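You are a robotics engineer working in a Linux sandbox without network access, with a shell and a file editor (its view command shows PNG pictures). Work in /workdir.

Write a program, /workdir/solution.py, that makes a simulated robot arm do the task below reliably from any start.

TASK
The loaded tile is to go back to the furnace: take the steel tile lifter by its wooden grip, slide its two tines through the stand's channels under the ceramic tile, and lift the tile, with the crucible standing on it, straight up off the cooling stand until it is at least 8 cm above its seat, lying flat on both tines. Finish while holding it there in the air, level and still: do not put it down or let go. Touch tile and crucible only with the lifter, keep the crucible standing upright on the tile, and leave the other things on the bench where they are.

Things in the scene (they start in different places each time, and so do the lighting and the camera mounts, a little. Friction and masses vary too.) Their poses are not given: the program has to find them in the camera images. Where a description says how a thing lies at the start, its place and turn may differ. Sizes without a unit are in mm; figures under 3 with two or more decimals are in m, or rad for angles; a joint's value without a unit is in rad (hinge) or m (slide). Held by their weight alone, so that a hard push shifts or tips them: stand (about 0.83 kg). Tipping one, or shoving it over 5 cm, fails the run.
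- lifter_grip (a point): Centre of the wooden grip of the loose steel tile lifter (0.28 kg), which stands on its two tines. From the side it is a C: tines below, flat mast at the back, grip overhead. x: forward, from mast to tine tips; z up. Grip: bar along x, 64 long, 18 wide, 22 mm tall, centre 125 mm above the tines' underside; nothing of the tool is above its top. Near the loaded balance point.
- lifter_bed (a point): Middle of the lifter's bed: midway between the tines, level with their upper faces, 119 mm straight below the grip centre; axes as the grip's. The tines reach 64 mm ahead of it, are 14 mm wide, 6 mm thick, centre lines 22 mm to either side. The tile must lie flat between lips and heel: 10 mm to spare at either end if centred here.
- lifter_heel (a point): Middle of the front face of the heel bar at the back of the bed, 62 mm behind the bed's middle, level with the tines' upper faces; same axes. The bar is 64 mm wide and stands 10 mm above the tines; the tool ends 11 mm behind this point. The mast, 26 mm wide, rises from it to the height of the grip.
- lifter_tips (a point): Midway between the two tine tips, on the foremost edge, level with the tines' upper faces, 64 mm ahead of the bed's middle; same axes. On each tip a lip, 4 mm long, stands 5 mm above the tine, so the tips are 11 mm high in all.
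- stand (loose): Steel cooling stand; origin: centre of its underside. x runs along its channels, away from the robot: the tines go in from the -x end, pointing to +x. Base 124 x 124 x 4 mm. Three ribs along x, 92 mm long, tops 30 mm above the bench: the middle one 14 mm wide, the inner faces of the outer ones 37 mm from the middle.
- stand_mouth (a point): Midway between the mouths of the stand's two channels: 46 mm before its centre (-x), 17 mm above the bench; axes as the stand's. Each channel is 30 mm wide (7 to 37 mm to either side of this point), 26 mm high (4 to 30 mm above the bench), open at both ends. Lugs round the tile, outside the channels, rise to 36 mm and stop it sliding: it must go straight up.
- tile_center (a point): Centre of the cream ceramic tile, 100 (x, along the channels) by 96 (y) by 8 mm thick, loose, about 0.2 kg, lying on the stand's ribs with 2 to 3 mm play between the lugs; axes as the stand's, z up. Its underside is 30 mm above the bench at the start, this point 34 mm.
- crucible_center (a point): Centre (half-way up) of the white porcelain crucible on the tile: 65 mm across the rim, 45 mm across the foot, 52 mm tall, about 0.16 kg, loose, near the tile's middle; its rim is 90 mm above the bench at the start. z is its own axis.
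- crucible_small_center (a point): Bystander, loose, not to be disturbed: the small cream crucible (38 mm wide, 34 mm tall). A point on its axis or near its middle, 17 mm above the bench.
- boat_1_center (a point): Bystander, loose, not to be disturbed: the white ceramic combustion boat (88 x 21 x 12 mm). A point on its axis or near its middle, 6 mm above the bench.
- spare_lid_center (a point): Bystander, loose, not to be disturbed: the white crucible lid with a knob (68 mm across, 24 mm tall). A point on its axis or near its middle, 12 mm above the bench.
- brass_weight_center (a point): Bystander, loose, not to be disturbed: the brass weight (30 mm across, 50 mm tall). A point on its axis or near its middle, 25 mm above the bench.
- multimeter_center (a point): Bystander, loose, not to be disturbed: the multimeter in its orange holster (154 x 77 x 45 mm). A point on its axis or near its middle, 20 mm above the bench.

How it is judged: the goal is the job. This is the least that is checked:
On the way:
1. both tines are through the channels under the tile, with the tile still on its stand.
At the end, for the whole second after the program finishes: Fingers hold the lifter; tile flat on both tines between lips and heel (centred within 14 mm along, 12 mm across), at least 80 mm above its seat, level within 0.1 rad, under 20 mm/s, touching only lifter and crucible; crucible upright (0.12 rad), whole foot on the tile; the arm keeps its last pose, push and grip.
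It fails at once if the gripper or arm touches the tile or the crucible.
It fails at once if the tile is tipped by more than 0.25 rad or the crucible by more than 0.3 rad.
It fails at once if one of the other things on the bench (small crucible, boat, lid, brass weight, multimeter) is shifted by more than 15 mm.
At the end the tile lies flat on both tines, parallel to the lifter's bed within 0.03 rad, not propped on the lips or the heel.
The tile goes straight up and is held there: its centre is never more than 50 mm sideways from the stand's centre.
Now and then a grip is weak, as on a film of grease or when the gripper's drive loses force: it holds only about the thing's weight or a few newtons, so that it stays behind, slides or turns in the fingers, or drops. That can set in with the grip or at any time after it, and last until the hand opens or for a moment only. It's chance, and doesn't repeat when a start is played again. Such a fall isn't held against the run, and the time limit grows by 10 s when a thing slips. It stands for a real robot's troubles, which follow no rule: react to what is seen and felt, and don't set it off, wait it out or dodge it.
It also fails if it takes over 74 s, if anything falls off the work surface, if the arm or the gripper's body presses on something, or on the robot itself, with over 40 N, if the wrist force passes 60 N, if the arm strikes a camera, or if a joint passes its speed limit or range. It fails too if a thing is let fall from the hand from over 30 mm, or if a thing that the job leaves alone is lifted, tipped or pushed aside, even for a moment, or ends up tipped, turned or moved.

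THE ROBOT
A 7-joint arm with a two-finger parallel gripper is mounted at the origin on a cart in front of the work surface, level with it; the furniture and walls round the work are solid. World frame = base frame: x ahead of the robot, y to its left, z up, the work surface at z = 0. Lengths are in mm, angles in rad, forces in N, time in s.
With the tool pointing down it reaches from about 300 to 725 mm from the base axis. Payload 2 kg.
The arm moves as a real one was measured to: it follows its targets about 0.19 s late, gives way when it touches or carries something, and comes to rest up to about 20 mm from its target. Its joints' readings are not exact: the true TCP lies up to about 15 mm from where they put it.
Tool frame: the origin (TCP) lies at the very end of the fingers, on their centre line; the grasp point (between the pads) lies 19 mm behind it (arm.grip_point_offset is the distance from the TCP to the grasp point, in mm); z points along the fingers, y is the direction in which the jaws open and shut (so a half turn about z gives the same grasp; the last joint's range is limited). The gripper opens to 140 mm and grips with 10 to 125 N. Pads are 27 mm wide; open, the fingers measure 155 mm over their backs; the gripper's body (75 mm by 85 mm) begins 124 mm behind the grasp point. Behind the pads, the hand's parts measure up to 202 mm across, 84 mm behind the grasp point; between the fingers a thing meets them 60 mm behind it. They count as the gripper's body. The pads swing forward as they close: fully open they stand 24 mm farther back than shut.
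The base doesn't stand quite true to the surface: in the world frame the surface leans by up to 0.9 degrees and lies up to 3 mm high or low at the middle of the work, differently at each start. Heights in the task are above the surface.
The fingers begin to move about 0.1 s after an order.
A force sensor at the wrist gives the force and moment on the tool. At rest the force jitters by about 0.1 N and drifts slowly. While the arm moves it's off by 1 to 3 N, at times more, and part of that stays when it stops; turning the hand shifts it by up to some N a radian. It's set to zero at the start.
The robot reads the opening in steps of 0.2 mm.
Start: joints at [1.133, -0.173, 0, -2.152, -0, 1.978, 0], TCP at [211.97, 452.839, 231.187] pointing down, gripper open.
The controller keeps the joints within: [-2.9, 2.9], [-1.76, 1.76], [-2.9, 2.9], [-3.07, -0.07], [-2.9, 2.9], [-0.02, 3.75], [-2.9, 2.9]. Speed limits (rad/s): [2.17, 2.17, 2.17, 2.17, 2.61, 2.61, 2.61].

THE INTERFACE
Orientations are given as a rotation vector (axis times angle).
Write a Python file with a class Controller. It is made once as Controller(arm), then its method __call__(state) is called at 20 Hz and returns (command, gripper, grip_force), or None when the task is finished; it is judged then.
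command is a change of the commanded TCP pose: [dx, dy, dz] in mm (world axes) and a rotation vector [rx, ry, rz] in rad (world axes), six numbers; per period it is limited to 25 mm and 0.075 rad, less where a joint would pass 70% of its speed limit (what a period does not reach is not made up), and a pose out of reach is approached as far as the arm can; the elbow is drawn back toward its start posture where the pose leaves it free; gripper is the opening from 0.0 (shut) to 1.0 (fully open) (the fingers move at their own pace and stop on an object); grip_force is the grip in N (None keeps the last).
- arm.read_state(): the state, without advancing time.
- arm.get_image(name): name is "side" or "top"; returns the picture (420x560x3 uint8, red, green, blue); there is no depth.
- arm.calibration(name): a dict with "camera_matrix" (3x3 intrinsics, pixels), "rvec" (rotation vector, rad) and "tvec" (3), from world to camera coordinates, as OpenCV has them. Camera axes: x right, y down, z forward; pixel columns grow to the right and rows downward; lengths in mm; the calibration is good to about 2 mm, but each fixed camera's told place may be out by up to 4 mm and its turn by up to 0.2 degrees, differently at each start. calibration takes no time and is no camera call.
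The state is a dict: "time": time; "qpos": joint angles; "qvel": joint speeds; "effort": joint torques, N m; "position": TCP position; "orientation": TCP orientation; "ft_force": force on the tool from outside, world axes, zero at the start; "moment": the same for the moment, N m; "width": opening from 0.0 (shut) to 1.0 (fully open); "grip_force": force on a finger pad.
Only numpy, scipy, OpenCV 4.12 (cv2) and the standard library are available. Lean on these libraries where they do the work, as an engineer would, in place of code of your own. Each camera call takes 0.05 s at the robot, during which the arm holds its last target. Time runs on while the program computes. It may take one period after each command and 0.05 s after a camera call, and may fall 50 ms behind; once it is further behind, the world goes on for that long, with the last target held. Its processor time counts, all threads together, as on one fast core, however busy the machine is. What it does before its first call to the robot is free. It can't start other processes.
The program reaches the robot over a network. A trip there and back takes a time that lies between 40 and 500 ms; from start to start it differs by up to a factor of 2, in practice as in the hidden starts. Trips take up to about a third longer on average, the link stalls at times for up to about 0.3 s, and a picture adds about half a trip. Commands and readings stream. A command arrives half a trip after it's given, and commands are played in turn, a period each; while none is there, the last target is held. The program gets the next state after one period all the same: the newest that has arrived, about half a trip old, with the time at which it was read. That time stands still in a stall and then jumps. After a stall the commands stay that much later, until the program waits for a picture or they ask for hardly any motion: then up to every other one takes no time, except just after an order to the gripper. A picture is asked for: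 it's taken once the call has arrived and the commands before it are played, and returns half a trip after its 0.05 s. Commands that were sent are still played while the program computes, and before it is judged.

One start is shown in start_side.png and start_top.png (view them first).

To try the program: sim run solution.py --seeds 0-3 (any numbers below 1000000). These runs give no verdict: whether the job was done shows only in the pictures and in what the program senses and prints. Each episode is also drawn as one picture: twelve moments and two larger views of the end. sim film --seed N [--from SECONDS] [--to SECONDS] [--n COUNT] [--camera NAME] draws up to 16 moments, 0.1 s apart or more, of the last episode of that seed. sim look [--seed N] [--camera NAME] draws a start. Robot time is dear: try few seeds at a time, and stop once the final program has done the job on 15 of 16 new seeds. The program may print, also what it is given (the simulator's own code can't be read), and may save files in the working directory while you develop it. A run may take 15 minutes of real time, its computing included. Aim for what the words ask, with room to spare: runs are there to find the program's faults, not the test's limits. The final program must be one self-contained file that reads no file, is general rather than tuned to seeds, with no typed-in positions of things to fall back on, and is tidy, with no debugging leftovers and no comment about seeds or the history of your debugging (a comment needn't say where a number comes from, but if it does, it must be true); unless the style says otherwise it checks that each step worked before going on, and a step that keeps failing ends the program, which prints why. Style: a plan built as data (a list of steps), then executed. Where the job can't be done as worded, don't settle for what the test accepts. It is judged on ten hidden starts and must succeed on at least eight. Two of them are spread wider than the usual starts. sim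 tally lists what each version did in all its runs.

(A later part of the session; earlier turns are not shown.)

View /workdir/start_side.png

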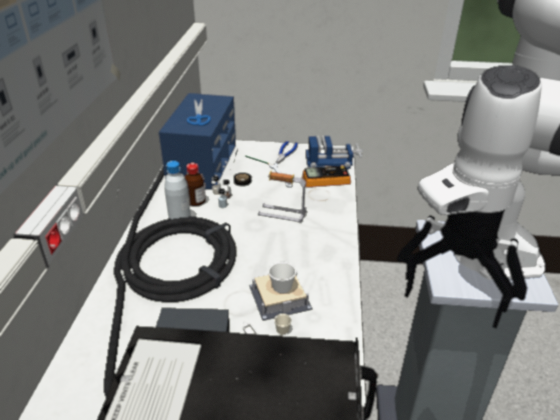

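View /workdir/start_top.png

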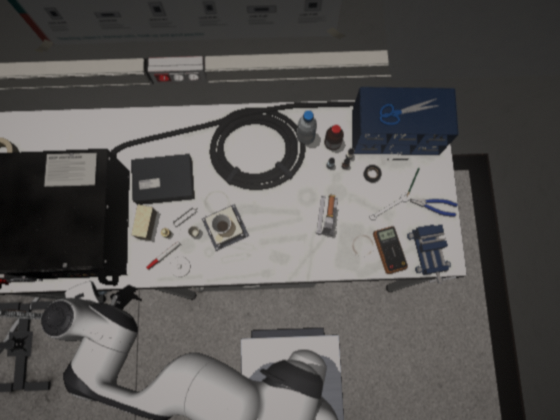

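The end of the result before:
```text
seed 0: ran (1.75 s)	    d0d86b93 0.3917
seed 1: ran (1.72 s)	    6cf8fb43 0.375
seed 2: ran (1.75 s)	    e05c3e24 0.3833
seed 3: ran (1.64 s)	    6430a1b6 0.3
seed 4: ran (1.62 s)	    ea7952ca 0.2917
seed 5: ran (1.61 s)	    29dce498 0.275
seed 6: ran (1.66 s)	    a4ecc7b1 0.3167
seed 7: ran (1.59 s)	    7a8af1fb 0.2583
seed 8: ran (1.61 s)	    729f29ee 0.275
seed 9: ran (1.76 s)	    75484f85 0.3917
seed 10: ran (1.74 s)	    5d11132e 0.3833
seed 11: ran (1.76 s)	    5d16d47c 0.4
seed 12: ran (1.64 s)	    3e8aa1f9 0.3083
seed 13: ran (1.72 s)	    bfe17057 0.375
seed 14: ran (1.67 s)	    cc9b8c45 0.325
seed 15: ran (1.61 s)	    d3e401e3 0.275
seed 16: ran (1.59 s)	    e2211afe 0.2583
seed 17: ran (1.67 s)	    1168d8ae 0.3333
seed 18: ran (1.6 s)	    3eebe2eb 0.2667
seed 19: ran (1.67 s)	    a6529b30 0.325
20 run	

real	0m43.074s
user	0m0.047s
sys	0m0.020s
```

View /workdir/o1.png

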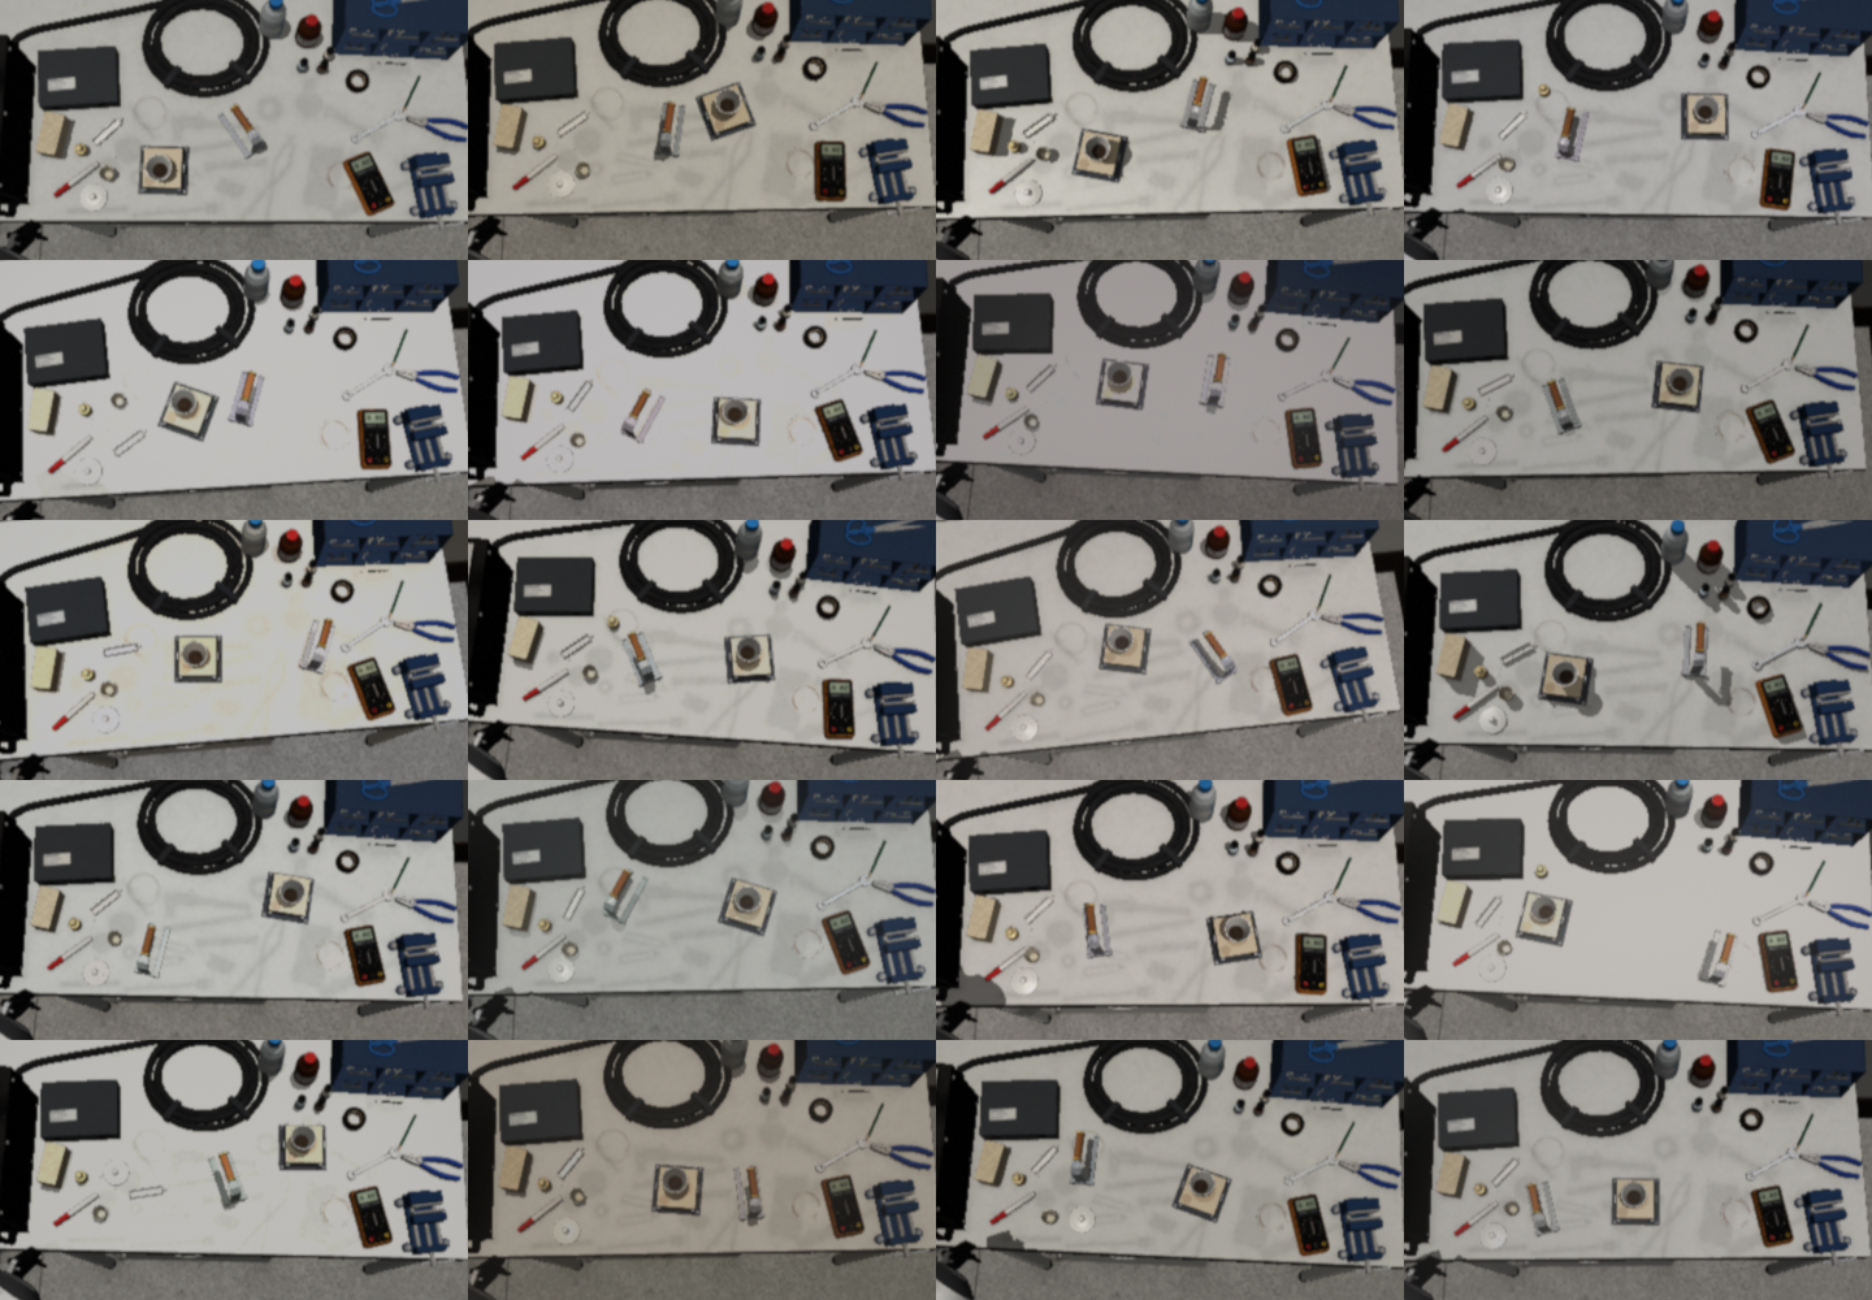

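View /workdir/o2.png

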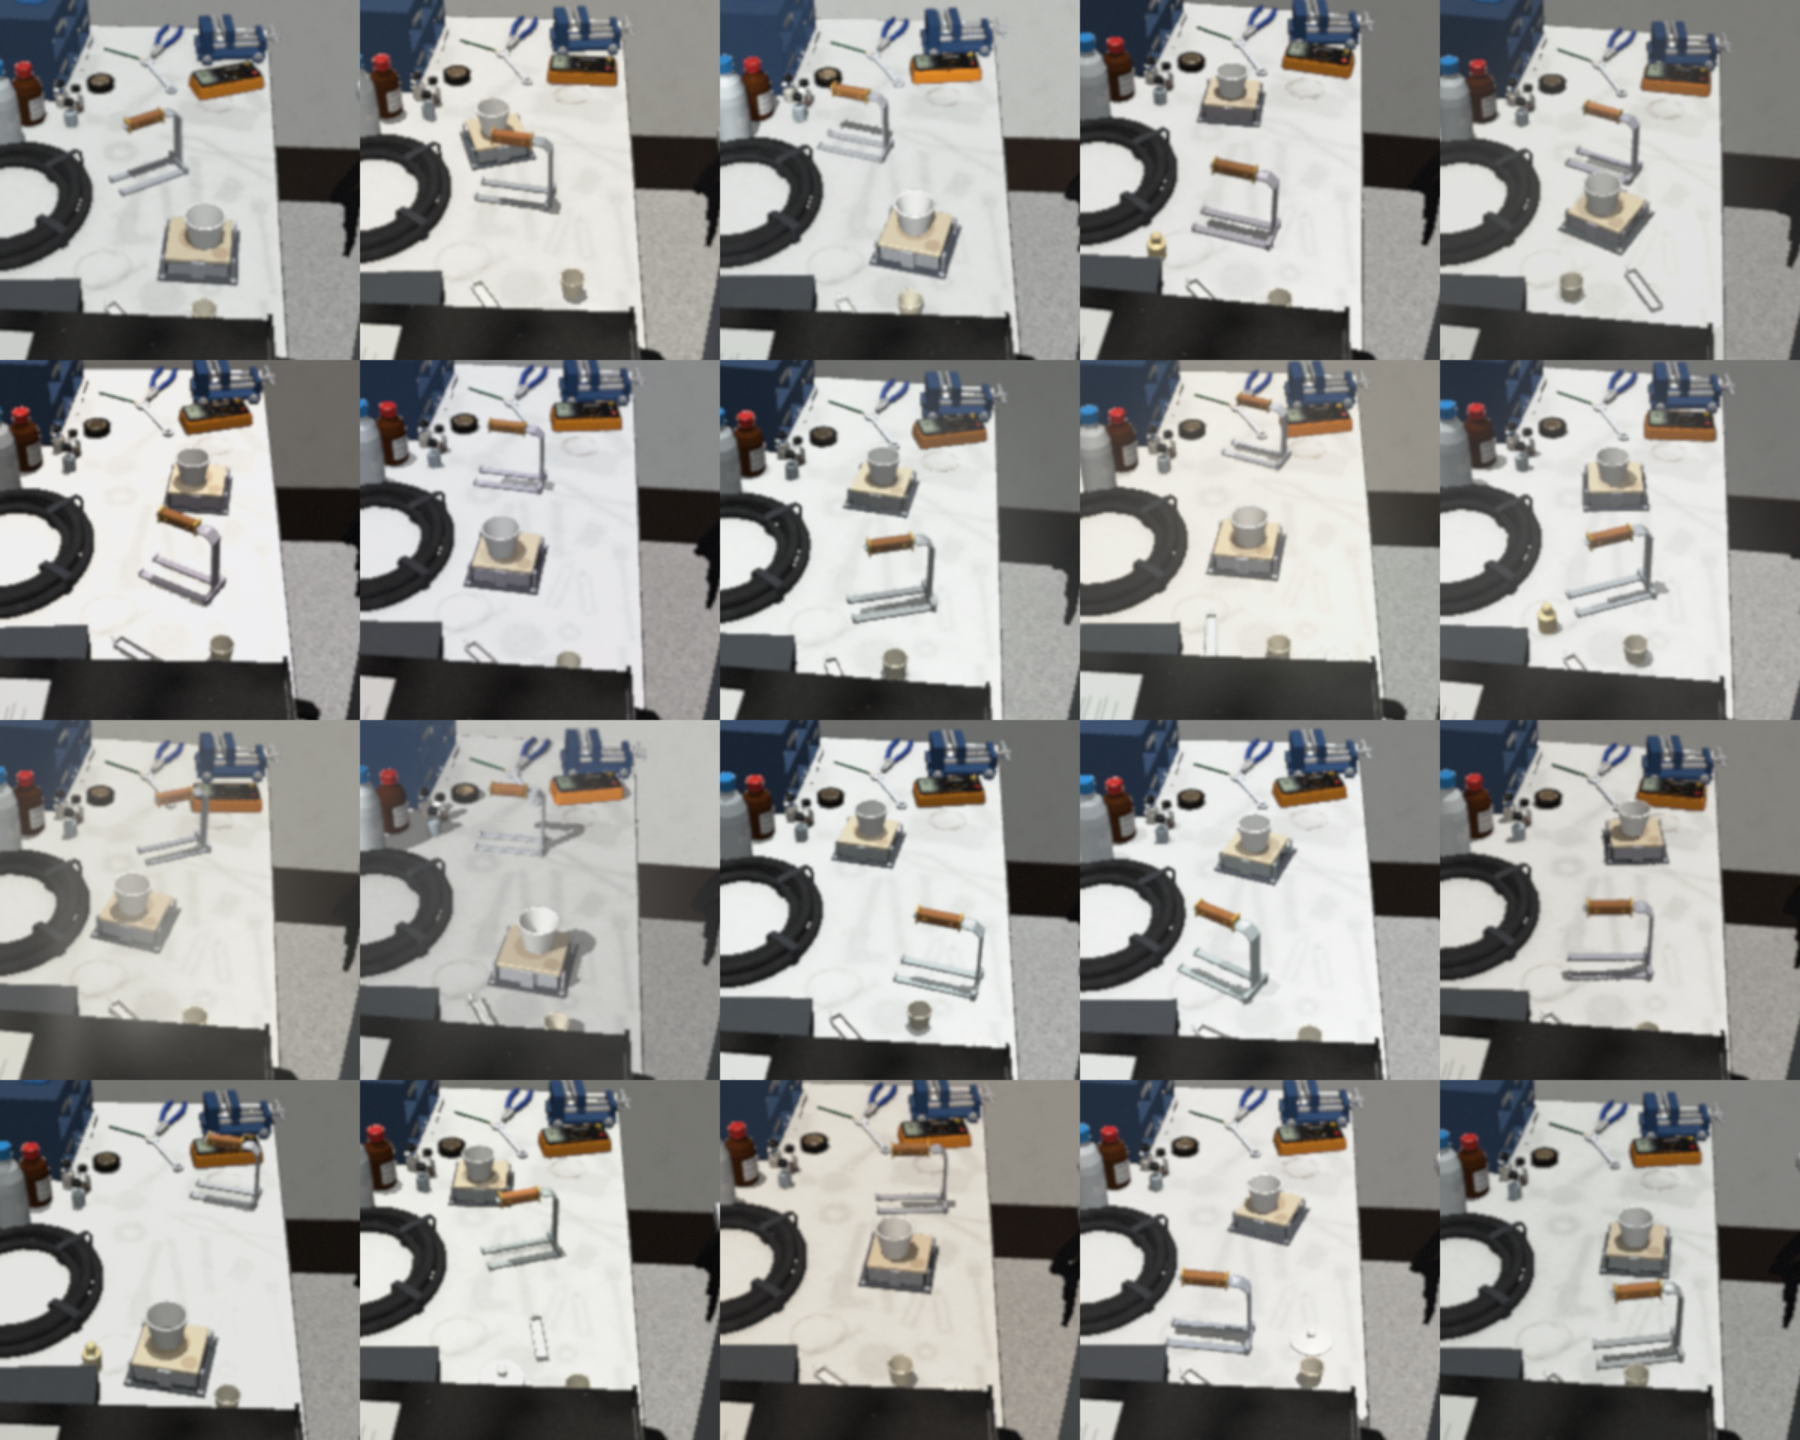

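```bash
cd /workdir; python3 - <<'E'
import pickle,cv2,numpy as np
D=[pickle.load(open('data/s%d.pkl'%i,'rb')) for i in range(20)]
def crop(i,cx,cy,h=42):
    x=int(170+(cx%360)/1.5);y=int(130+(cy%360)/1.5)
    return cv2.resize(D[i]['side'][y-h:y+h,x-h:x+h,::-1],(588,588),interpolation=cv2.INTER_LANCZOS4)
def mos(ims,n): return np.vstack([np.hstack(ims[i:i+n]) for i in range(0,len(ims),n)])
cv2.imwrite('o1.png',mos([crop(12,940,950),crop(13,1225,950),crop(7,895,578),crop(3,1240,205),crop(11,520,820),crop(19,1640,1325),crop(15,170,1350),crop(2,915,235),crop(4,1605,210)],3))
d=D[0];c=d['ctop'];R=cv2.Rodrigues(c['rvec'])[0];C=-R.T@c['tvec']
for uv in [(280,281),(120,281),(460,281),(280,185)]:
    r=R.T@np.linalg.inv(c['camera_matrix'])@[*uv,1];print(C-r*C[2]/r[2])
E
```

View /workdir/o1.png

```text
[324.51005684  46.56214504   0.        ]
[325.80901331 572.47342855   0.        ]
[ 323.05603051 -542.13260462    0.        ]
[650.81474907  46.42515476   0.        ]
```

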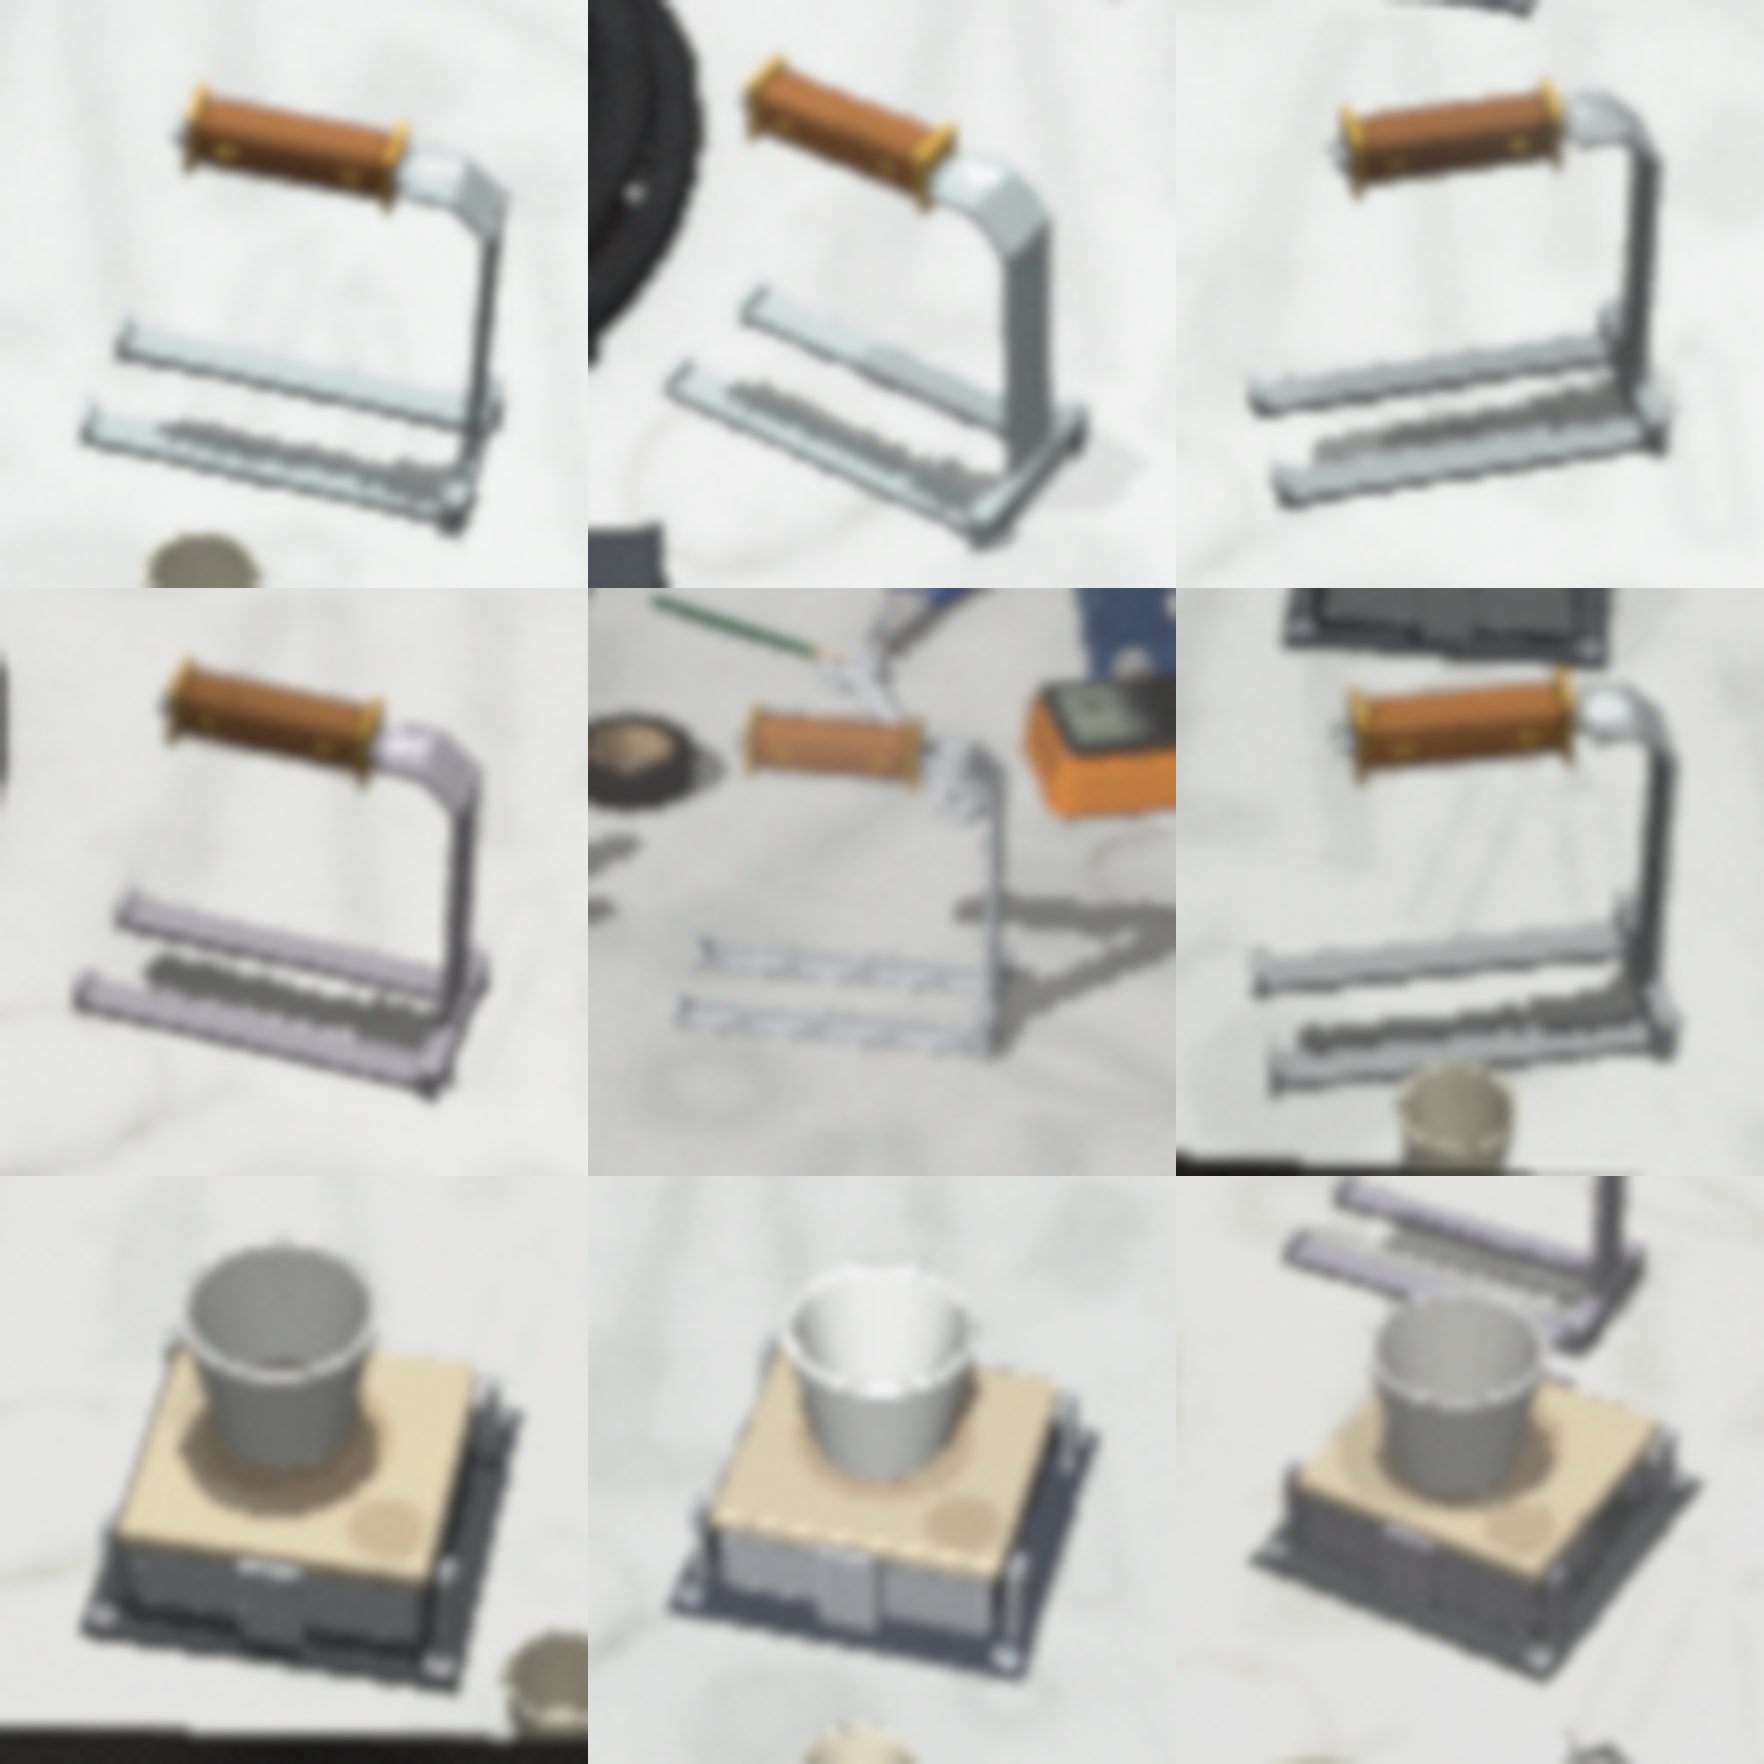

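```bash
cd /workdir; cat > vis.py <<'E'
import cv2
import numpy as np
from scipy.optimize import least_squares
from scipy.spatial.transform import Rotation as Rot

cv2.setNumThreads(1)

def pose(p=(0, 0, 0), rotvec=(0, 0, 0)):
    T = np.eye(4)
    T[:3, :3] = cv2.Rodrigues(np.asarray(rotvec, float))[0]
    T[:3, 3] = p
    return T

def apply(T, pts):
    return np.asarray(pts, float) @ T[:3, :3].T + T[:3, 3]

def yaw_of(T):
    return np.arctan2(T[1, 0], T[0, 0])

def nudged(T, d):
    """T shifted by d[:3] (world axes) and turned by d[3:] (own axes) about its origin."""
    return pose(d[:3]) @ T @ pose(rotvec=d[3:6])

class Camera:
    def __init__(self, cal):
        self.K = np.array(cal["camera_matrix"], float)
        self.T = pose(np.ravel(cal["tvec"]), np.ravel(cal["rvec"]))

    @property
    def centre(self):
        return np.linalg.inv(self.T)[:3, 3]

    def project(self, pts):
        h = apply(self.T, pts) @ self.K.T
        return h[..., :2] / h[..., 2:]

    def shift(self, d):
        """Correct the mount so that what was seen at p is now seen at p + d."""
        self.T = self.T @ pose(-np.asarray(d))

    def rectify(self, img, z):
        gx, gy = np.meshgrid(GRID_X, GRID_Y, indexing="ij")
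        uv = self.project(np.dstack([gx, gy, np.full_like(gx, z)])).astype(np.float32)
        return cv2.remap(img, uv, None, cv2.INTER_LINEAR, borderMode=cv2.BORDER_REPLICATE)

CELL = 3.0
GRID_X = np.arange(240.0, 800.0, CELL)
GRID_Y = np.arange(-500.0, 500.0, CELL)

def solid(material, a, b):
    """Faces (material, corners) of the convex solid between two matching polygons."""
    a, b = np.array(a, float), np.array(b, float)
    n = len(a)
    sides = [np.array([a[i], a[(i + 1) % n], b[(i + 1) % n], b[i]]) for i in range(n)]
    return material, [a, b] + sides

def box(material, x, y, z):
    ring = [(x[0], y[0]), (x[1], y[0]), (x[1], y[1]), (x[0], y[1])]
    return solid(material, [(*p, z[0]) for p in ring], [(*p, z[1]) for p in ring])

def plate(material, outline, half):
    return solid(material, [(x, -half, z) for x, z in outline], [(x, half, z) for x, z in outline])

class Model:
    """Convex solids in layers, drawn layer by layer and far to near within a layer."""
    def __init__(self, layers):
        self.verts, self.faces, shades = [], [], {}
        normals, mids, centres, levels, shade = [], [], [], [], []
        for level, layer in enumerate(layers):
            for material, faces in layer:
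                centre = np.vstack(faces[:2]).mean(0)
                for f in faces:
                    n = np.cross(f[1] - f[0], f[2] - f[1])
                    n *= np.sign(n @ (f.mean(0) - centre)) / np.linalg.norm(n)
                    key = (material, *np.round(n * 1.2).astype(int))
                    shade.append(shades.setdefault(key, len(shades)))
                    self.faces.append(slice(len(self.verts), len(self.verts) + len(f)))
                    self.verts.extend(f)
                    normals.append(n); mids.append(f.mean(0)); centres.append(centre); levels.append(level)
        self.verts, self.normals, self.mids, self.centres, self.levels, self.shade = map(
            np.array, (self.verts, normals, mids, centres, levels, shade))
        self.keys = list(shades)

    def draw(self, cam, T, origin, size):
        """Supersampled picture of shade numbers; 0 is the background."""
        eye = apply(np.linalg.inv(T), cam.centre)
        uv = (cam.project(apply(T, self.verts)) - origin + 0.5) * SS - 0.5
        uv = np.round(uv * 16).astype(np.int32)
        front = np.einsum("ij,ij->i", self.normals, eye - self.mids) > 0
        order = np.lexsort((-np.linalg.norm(self.centres - eye, axis=1), self.levels))
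        out = np.zeros((size[1] * SS, size[0] * SS), np.uint8)
        for i in order[front[order]]:
            cv2.fillConvexPoly(out, uv[self.faces[i]], int(self.shade[i]) + 1, cv2.LINE_8, 4)
        return out

SS = 4
BLUR = 0.8

def lifter_layers(P={}):
    g=lambda k,v:P.get(k,v)
    m0,m1=g('m0',-71),g('m1',-65); c=g('c',14); n0,n1=g('n0',116),g('n1',122); fx=g('fx',35); fy=g('fy',10); fz=g('fz',11); gx=g('gx',31)
    return [
        [box("steel", (-62, 64), (y - 7, y + 7), (-6, 0)) for y in (-22, 22)],
        [box("steel", (60, 64), (y - 7, y + 7), (0, 5)) for y in (-22, 22)]
        + [box("steel", (-73, -62), (-32, 32), (-6, 10))],
        [box("steel", (m0, m1), (-13, 13), (10, n1-c))],
        [plate("steel", [(m0, n1-c), (m1, n1-c-2), (m0+c+2, n0), (m0+c, n1)], 13)],
        [box("neck", (m0+c, -fx), (-g('ny',13), g('ny',13)), (n0, n1)),
         box("wood", (-gx, gx), (-9, 9), (108, 130)),
         box("brass", (-fx, -gx), (-fy, fy), (119-fz, 119+fz)), box("brass", (gx, fx), (-fy, fy), (119-fz, 119+fz))],
    ]

def cup(c, r0, z0, r1, z1, material):
    a = np.linspace(0, 2 * np.pi, 16, endpoint=False)
    ring = lambda r, z: np.c_[c[0] + r * np.cos(a), c[1] + r * np.sin(a), np.full(16, z)]
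    return solid(material, ring(r0, z0), ring(r1, z1))

def stand_layers(P={}):
    g=lambda k,v:P.get(k,v)
    ro=g('ro',50)
    return [
        [box("base", (-62, 62), (-62, 62), (0, 4))],
        [box("rib", (-46, 46), y, (4, 30)) for y in ((-ro, -37), (-7, 7), (37, ro))],
        [box("tile", (-50, 50), (-48, 48), (30, 38))]
    ]

def soften(a, size):
    return cv2.GaussianBlur(cv2.resize(a, size, interpolation=cv2.INTER_AREA), (0, 0), BLUR)

class View:
    """One picture's patch round a model, with the colours that explain it best."""
    def __init__(self, cam, img, model, T, ignore=(), margin=4):
        self.cam, self.model = cam, model
        uv = cam.project(apply(T, model.verts))
        lo = np.clip(np.floor(uv.min(0)).astype(int) - margin - 2, 0, np.array(img.shape[1::-1]) - 8)
        hi = np.clip(np.ceil(uv.max(0)).astype(int) + margin + 3, lo + 8, img.shape[1::-1])
        self.origin, self.size = lo, tuple(int(v) for v in hi - lo)
        self.patch = img[lo[1]:hi[1], lo[0]:hi[0]].astype(np.float32)
        self.margin = margin
        self.hidden = np.zeros(self.patch.shape[:2], bool)
        for m, Tm in ignore:
            self.hidden |= self.cover(m, Tm) > 0.03

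    def cover(self, model, T):
        return soften((model.draw(self.cam, T, self.origin, self.size) > 0).astype(np.float32), self.size)

    def learn(self, T):
        labels = self.model.draw(self.cam, T, self.origin, self.size)
        seen = np.flatnonzero(np.bincount(labels.ravel())[1:]) + 1
        shares = np.dstack([soften((labels == k).astype(np.float32), self.size) for k in seen])
        alpha = shares.sum(2)
        near = cv2.dilate((alpha > 0.5).astype(np.uint8), cv2.getStructuringElement(cv2.MORPH_ELLIPSE, (2*self.margin+1,)*2)) > 0
        self.used = (near|(alpha>0.05)) & ~self.hidden
        clear = ((alpha < 0.04) & ~self.hidden).astype(np.float32)[..., None]
        wide = np.median(self.patch[clear[..., 0] > 0], axis=0)
        self.back = (cv2.GaussianBlur(self.patch * clear, (0, 0), BGS) + 1e-2*wide) / (cv2.GaussianBlur(clear, (0, 0), BGS)[..., None] + 1e-2)
        A = shares[self.used]
        b = (self.patch - (1 - alpha[..., None]) * self.back)[self.used]
        w = np.ones(len(A), np.float32)
        mean = self.patch[alpha > 0.5].mean(0)
        for _ in range(3):
            Aw = A * w[:, None]
            col = np.linalg.solve(Aw.T @ A + 0.1 * np.eye(len(seen)), Aw.T @ b + 0.1 * mean)
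            w = 1 / (1 + ((A @ col - b) ** 2).mean(1) / 15 ** 2)
        self.lut = np.zeros((256, 1, 4), np.uint8)
        self.lut[1:, 0] = [*mean, 255]
        self.lut[seen, 0, :3] = np.clip(col, 0, 255).round()

    def predict(self, T):
        labels = self.model.draw(self.cam, T, self.origin, self.size)
        rgba = cv2.resize(cv2.LUT(cv2.merge([labels] * 4), self.lut), self.size, interpolation=cv2.INTER_AREA)
        rgba = cv2.GaussianBlur(rgba.astype(np.float32), (0, 0), BLUR)
        return rgba[..., :3] + (1 - rgba[..., 3:] / 255) * self.back

    def residual(self, T):
        return (self.predict(T) - self.patch)[self.used].ravel()

    def score(self, T):
        """Share of the patch's contrast that the model explains."""
        r0 = (self.back - self.patch)[self.used].ravel()
        return 1 - np.abs(self.residual(T)).sum() / np.abs(r0).sum()
BGS=2.0
STEP = np.array([1.5, 1.5, 1.5, 0.02, 0.02, 0.02])

def fit(views, T, free, rounds=4):
    basis = np.eye(6)[list(free)] * STEP
    for _ in range(rounds):
        for v in views:
            v.learn(T)
        res = lambda x: np.concatenate([v.residual(nudged(T, x @ basis)) for v in views]).astype(float)
        jac = lambda x: np.array([(res(x + e) - res(x - e)) for e in 0.5*np.eye(len(basis))]).T
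        x = least_squares(res, np.zeros(len(basis)), jac, loss="soft_l1", f_scale=10, max_nfev=4, xtol=1e-2).x
        T = nudged(T, x @ basis)
        if np.abs(x).max() < 0.1:
            break
    return T

def colour_maps(img):
    """Warmth (red over blue), redness (red over green) and brightness, relative to the bench."""
    f = img.astype(np.float32)
    f = np.log(f + 10)
    return f

def bar(length, width, yaw, n=61):
    u, v = np.meshgrid(*[(np.arange(n) - n // 2) * CELL] * 2, indexing="ij")
    a, b = u * np.cos(yaw) + v * np.sin(yaw), v * np.cos(yaw) - u * np.sin(yaw)
    return (np.clip((length / 2 - abs(a)) / CELL + 0.5, 0, 1) * np.clip((width / 2 - abs(b)) / CELL + 0.5, 0, 1)).astype(np.float32)

def mean_in(m, kernel):
    return cv2.filter2D(m, -1, kernel / kernel.sum(), borderType=cv2.BORDER_REPLICATE)

def relative(cam, img, z):
    """Log colour on the plane at height z, relative to the bench's."""
    f = np.log(cam.rectify(img, z).astype(np.float32) + 10)
    grey = f.sum(2)
    return f - np.median(f[grey > np.percentile(grey, 60)], axis=0)

def best_pose(score, yaws, z):
    s = np.array([score(y) for y in yaws])
    k, i, j = np.unravel_index(s.argmax(), s.shape)
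    return pose((GRID_X[i], GRID_Y[j], z), (0, 0, yaws[k])), s

def search_stand(cam, img):
    tile, base = relative(cam, img, 38), relative(cam, img, 10)
    warm = np.clip((tile[..., 0] - tile[..., 2]), 0, 0.2) * (tile[..., 1] > -0.9)
    dark = np.clip(-base.mean(2), 0, 0.6)
    def score(yaw):
        top = bar(96, 92, yaw) - bar(60, 60, yaw)
        rim = bar(124, 124, yaw) - bar(104, 104, yaw)
        out = bar(150, 150, yaw) - bar(130, 130, yaw)
        return mean_in(warm, top) * np.maximum(mean_in(dark, rim) - mean_in(dark, out), 0)
    return best_pose(score, np.radians(np.arange(-45, 45, 6)), 0)

def woodiness(cam, img, z):
    f = relative(cam, img, z)
    return np.clip(np.minimum(2 * (f[..., 0] - f[..., 1]), 2.5 * (f[..., 1] - f[..., 2])) - 0.15, 0, 0.5) * (f[..., 0] > -1.1)

def search_lifter(cams, imgs):
    top = woodiness(cams["top"], imgs["top"], 130)
    side = cv2.dilate(woodiness(cams["side"], imgs["side"], 125), np.ones((5, 7), np.uint8))
    def score(yaw):
        grip = bar(66, 18, yaw, 41)
        return np.maximum(mean_in(top, grip) - mean_in(top, bar(96, 44, yaw, 41) - bar(76, 26, yaw, 41)), 0) * mean_in(side, grip)
    return best_pose(score, np.radians(np.arange(-84, 90, 6)), 6)

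LIFTER = Model(lifter_layers())
STAND = Model(stand_layers())
CRUCIBLE = Model([[cup((0, 0), 30, 38, 38, 90, "cup")]])
E
cat > t1.py <<'E'
from vis import *
import pickle,time
np.set_printoptions(precision=1,suppress=True,linewidth=200)
out=[];res=[]
def show(v,T):
    a=np.hstack([v.patch,v.predict(T),128+2*(v.patch-v.predict(T))*v.used[...,None]]).clip(0,255).astype(np.uint8)
    a=cv2.resize(a,None,fx=2,fy=2); o=np.zeros((170,480,3),np.uint8);a=a[:170,:480];o[:a.shape[0],:a.shape[1]]=a;return o[...,::-1]
for i in range(20):
    d=pickle.load(open('data/s%d.pkl'%i,'rb')); t=time.time()
    cams={n:Camera(d['c'+n]) for n in('top','side')}
    S,ss=search_stand(cams['top'],d['top']); L,sl=search_lifter(cams,d)
    def second(s):
        m=s.max(0);a,b=np.unravel_index(m.argmax(),m.shape);mm=m.copy();mm[max(a-20,0):a+20,max(b-20,0):b+20]=0;return '%.3f/%.3f'%(m.max(),mm.max())
    t1=time.time()-t
    r=[];row=[];Ts=[]
    for n in cams:
        T=S
        for k in range(2):
            v=View(cams[n],d[n],STAND,T,[(CRUCIBLE,T),(LIFTER,L)]);T=fit([v],T,(0,1,5))
        r+=[*T[:2,3],np.degrees(yaw_of(T)),100*v.score(T)];row.append(show(v,T));Ts.append(T)
    for n,Sn in zip(cams,Ts):
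        T=pose(Sn[:3,3]-Ts[0][:3,3])@L
        for k in range(2):
            v=View(cams[n],d[n],LIFTER,T);T=fit([v],T,(0,1,5))
        r+=[*T[:2,3],np.degrees(yaw_of(T)),100*v.score(T)];row.append(show(v,T));Ts.append(T)
    r=np.array(r);res.append(Ts)
    print(i,second(ss),second(sl),r[:4],r[4:7]-r[:3],r[7].round(),r[8:12],r[12:15]-r[8:11],r[15].round(),'%.2f %.2f'%(t1,time.time()-t))
    out.append(np.hstack(row))
pickle.dump(res,open('poses.pkl','wb'))
cv2.imwrite('o1.png',np.vstack(out[:10]));cv2.imwrite('o2.png',np.vstack(out[10:]))
E
OMP_NUM_THREADS=1 python3 t1.py
```

View /workdir/o1.png

```text
0 0.067/0.025 0.199/0.001 [458.8 194.3  -1.7  80.4] [-5.2  1.4  0.3] 87.0 [564.1  -4.8  34.1  79.4] [-4.9  5.9 -0.2] 70.0 0.67 1.02
1 0.067/0.013 0.205/0.002 [576.3 -67.2  18.6  85.6] [ 1.4 -3.   0.2] 90.0 [536.5  76.1  -9.9  78.4] [ 3.5 -7.8  1.5] 69.0 0.57 0.99
2 0.060/0.017 0.205/0.004 [482.9 185.6 -12.3  75.1] [0.4 4.4 0.4] 85.0 [614.8 -75.8 -16.3  82.1] [ 2.1 12.3 -0.5] 63.0 0.73 1.32
3 0.064/0.017 0.211/0.002 [ 581.9 -170.5   -0.6   84.2] [0.1 0.8 0.8] 89.0 [533.3 173.4 -10.   67. ] [-0.9  0.7 -1.2] 68.0 0.77 1.18
4 0.039/0.012 0.196/0.001 [518.3 110.8 -23.3  87. ] [ 5.  -0.2  0.7] 88.0 [548.2 -43.  -18.   77.9] [ 5.9 -1.8 -0.5] 70.0 0.77 1.19
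5 0.049/0.011 0.198/0.003 [467.8 -87.5  -5.3  83.7] [ 3.1  1.2 -0.4] 83.0 [497.4 149.1 -30.   80.3] [2.6 0.4 1.1] 65.0 0.76 1.12
6 0.010/0.008 0.163/0.000 [551.  118.9  -4.5  85.6] [-1.3  2.   0.1] 89.0 [ 578.4 -124.6   -7.1   80.1] [-1.1  0.9  1.3] 70.0 0.75 1.30
7 0.062/0.012 0.184/0.002 [ 548.5 -125.    -7.4   83.9] [-1.   1.4  0.3] 90.0 [505.5 175.9  20.   84. ] [-2.7 -4.  -1.5] 68.0 0.75 1.31
8 0.064/0.020 0.138/0.001 [539.8  85.2  -4.5  86.6] [ 0.3 -3.8 -0.3] 87.0 [ 550.7 -230.8  -21.9   79.5] [ -0.3 -12.4   0.5] 64.0 0.75 1.25
9 0.037/0.024 0.174/0.002 [ 541.7 -106.8    7.7   79. ] [-0.2  7.5  0.5] 85.0 [526.  177.8  25.1  75.8] [-2.9  9.3  2.5] 69.0 0.75 1.25
10 0.054/0.012 0.133/0.000 [562.5  95.9 -13.   84.7] [0.8 1.9 0.6] 81.0 [ 520.9 -130.5   27.5   65. ] [0.5 6.2 0.8] 69.0 0.73 1.19
11 0.055/0.014 0.158/0.004 [485.9 187.4  -7.3  71.5] [13.8  2.8  0.4] 74.0 [ 569.7 -143.7   -3.8   74.8] [15.6  0.6 -2.4] 61.0 0.70 1.24
12 0.053/0.012 0.207/0.001 [ 590.5 -148.3   -8.8   83.6] [ 1.4 -1.   0.3] 90.0 [447.1 201.6 -12.   74.8] [-1.  -1.  -0.6] 67.0 0.67 1.10
13 0.056/0.014 0.202/0.004 [ 542.  -110.2  -18.8   78.5] [-3.7  2.3  0.9] 88.0 [577.2 202.3 -28.4  70.5] [-1.2  1.4 -0.4] 62.0 0.75 1.23
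14 0.072/0.013 0.208/0.010 [ 492.1 -156.7    8.9   82.6] [ 5.7  0.1 -0.1] 85.0 [516.5 196.7   8.1  79. ] [ 4.6 -4.2 -1.9] 68.0 0.73 1.12
15 0.025/0.006 0.175/0.001 [517.6 251.3  -9.1  87.2] [-0.3  2.2 -0. ] 86.0 [ 438.8 -201.7  -14.5   63.8] [-1.6  9.9 -2.2] 60.0 0.74 1.29
16 0.057/0.019 0.202/0.002 [ 609.1 -176.1    1.    81.8] [ 3.1 -0.5  0.2] 86.0 [523.5  24.7  19.9  68.3] [ 3.  -4.1  0. ] 67.0 0.85 1.25
17 0.054/0.016 0.167/0.002 [482.8  67.3  -5.6  83.4] [ 2.5 -6.1  0. ] 89.0 [ 475.5 -113.7    4.2   74. ] [ 2.3 -7.7  1. ] 62.0 0.70 1.12
18 0.064/0.014 0.201/0.005 [494.1 -69.5 -17.7  85.3] [ 0.8  0.9 -0.1] 89.0 [574.8 239.1  -3.5  61.9] [-3.2 -2.7  0.6] 61.0 0.73 1.34
19 0.062/0.011 0.193/0.001 [473.7   7.9  -1.2  83.3] [4.  0.4 0.1] 87.0 [462.8 251.8  14.   81.3] [ 1.6 -4.9 -1.3] 62.0 0.73 1.26
```

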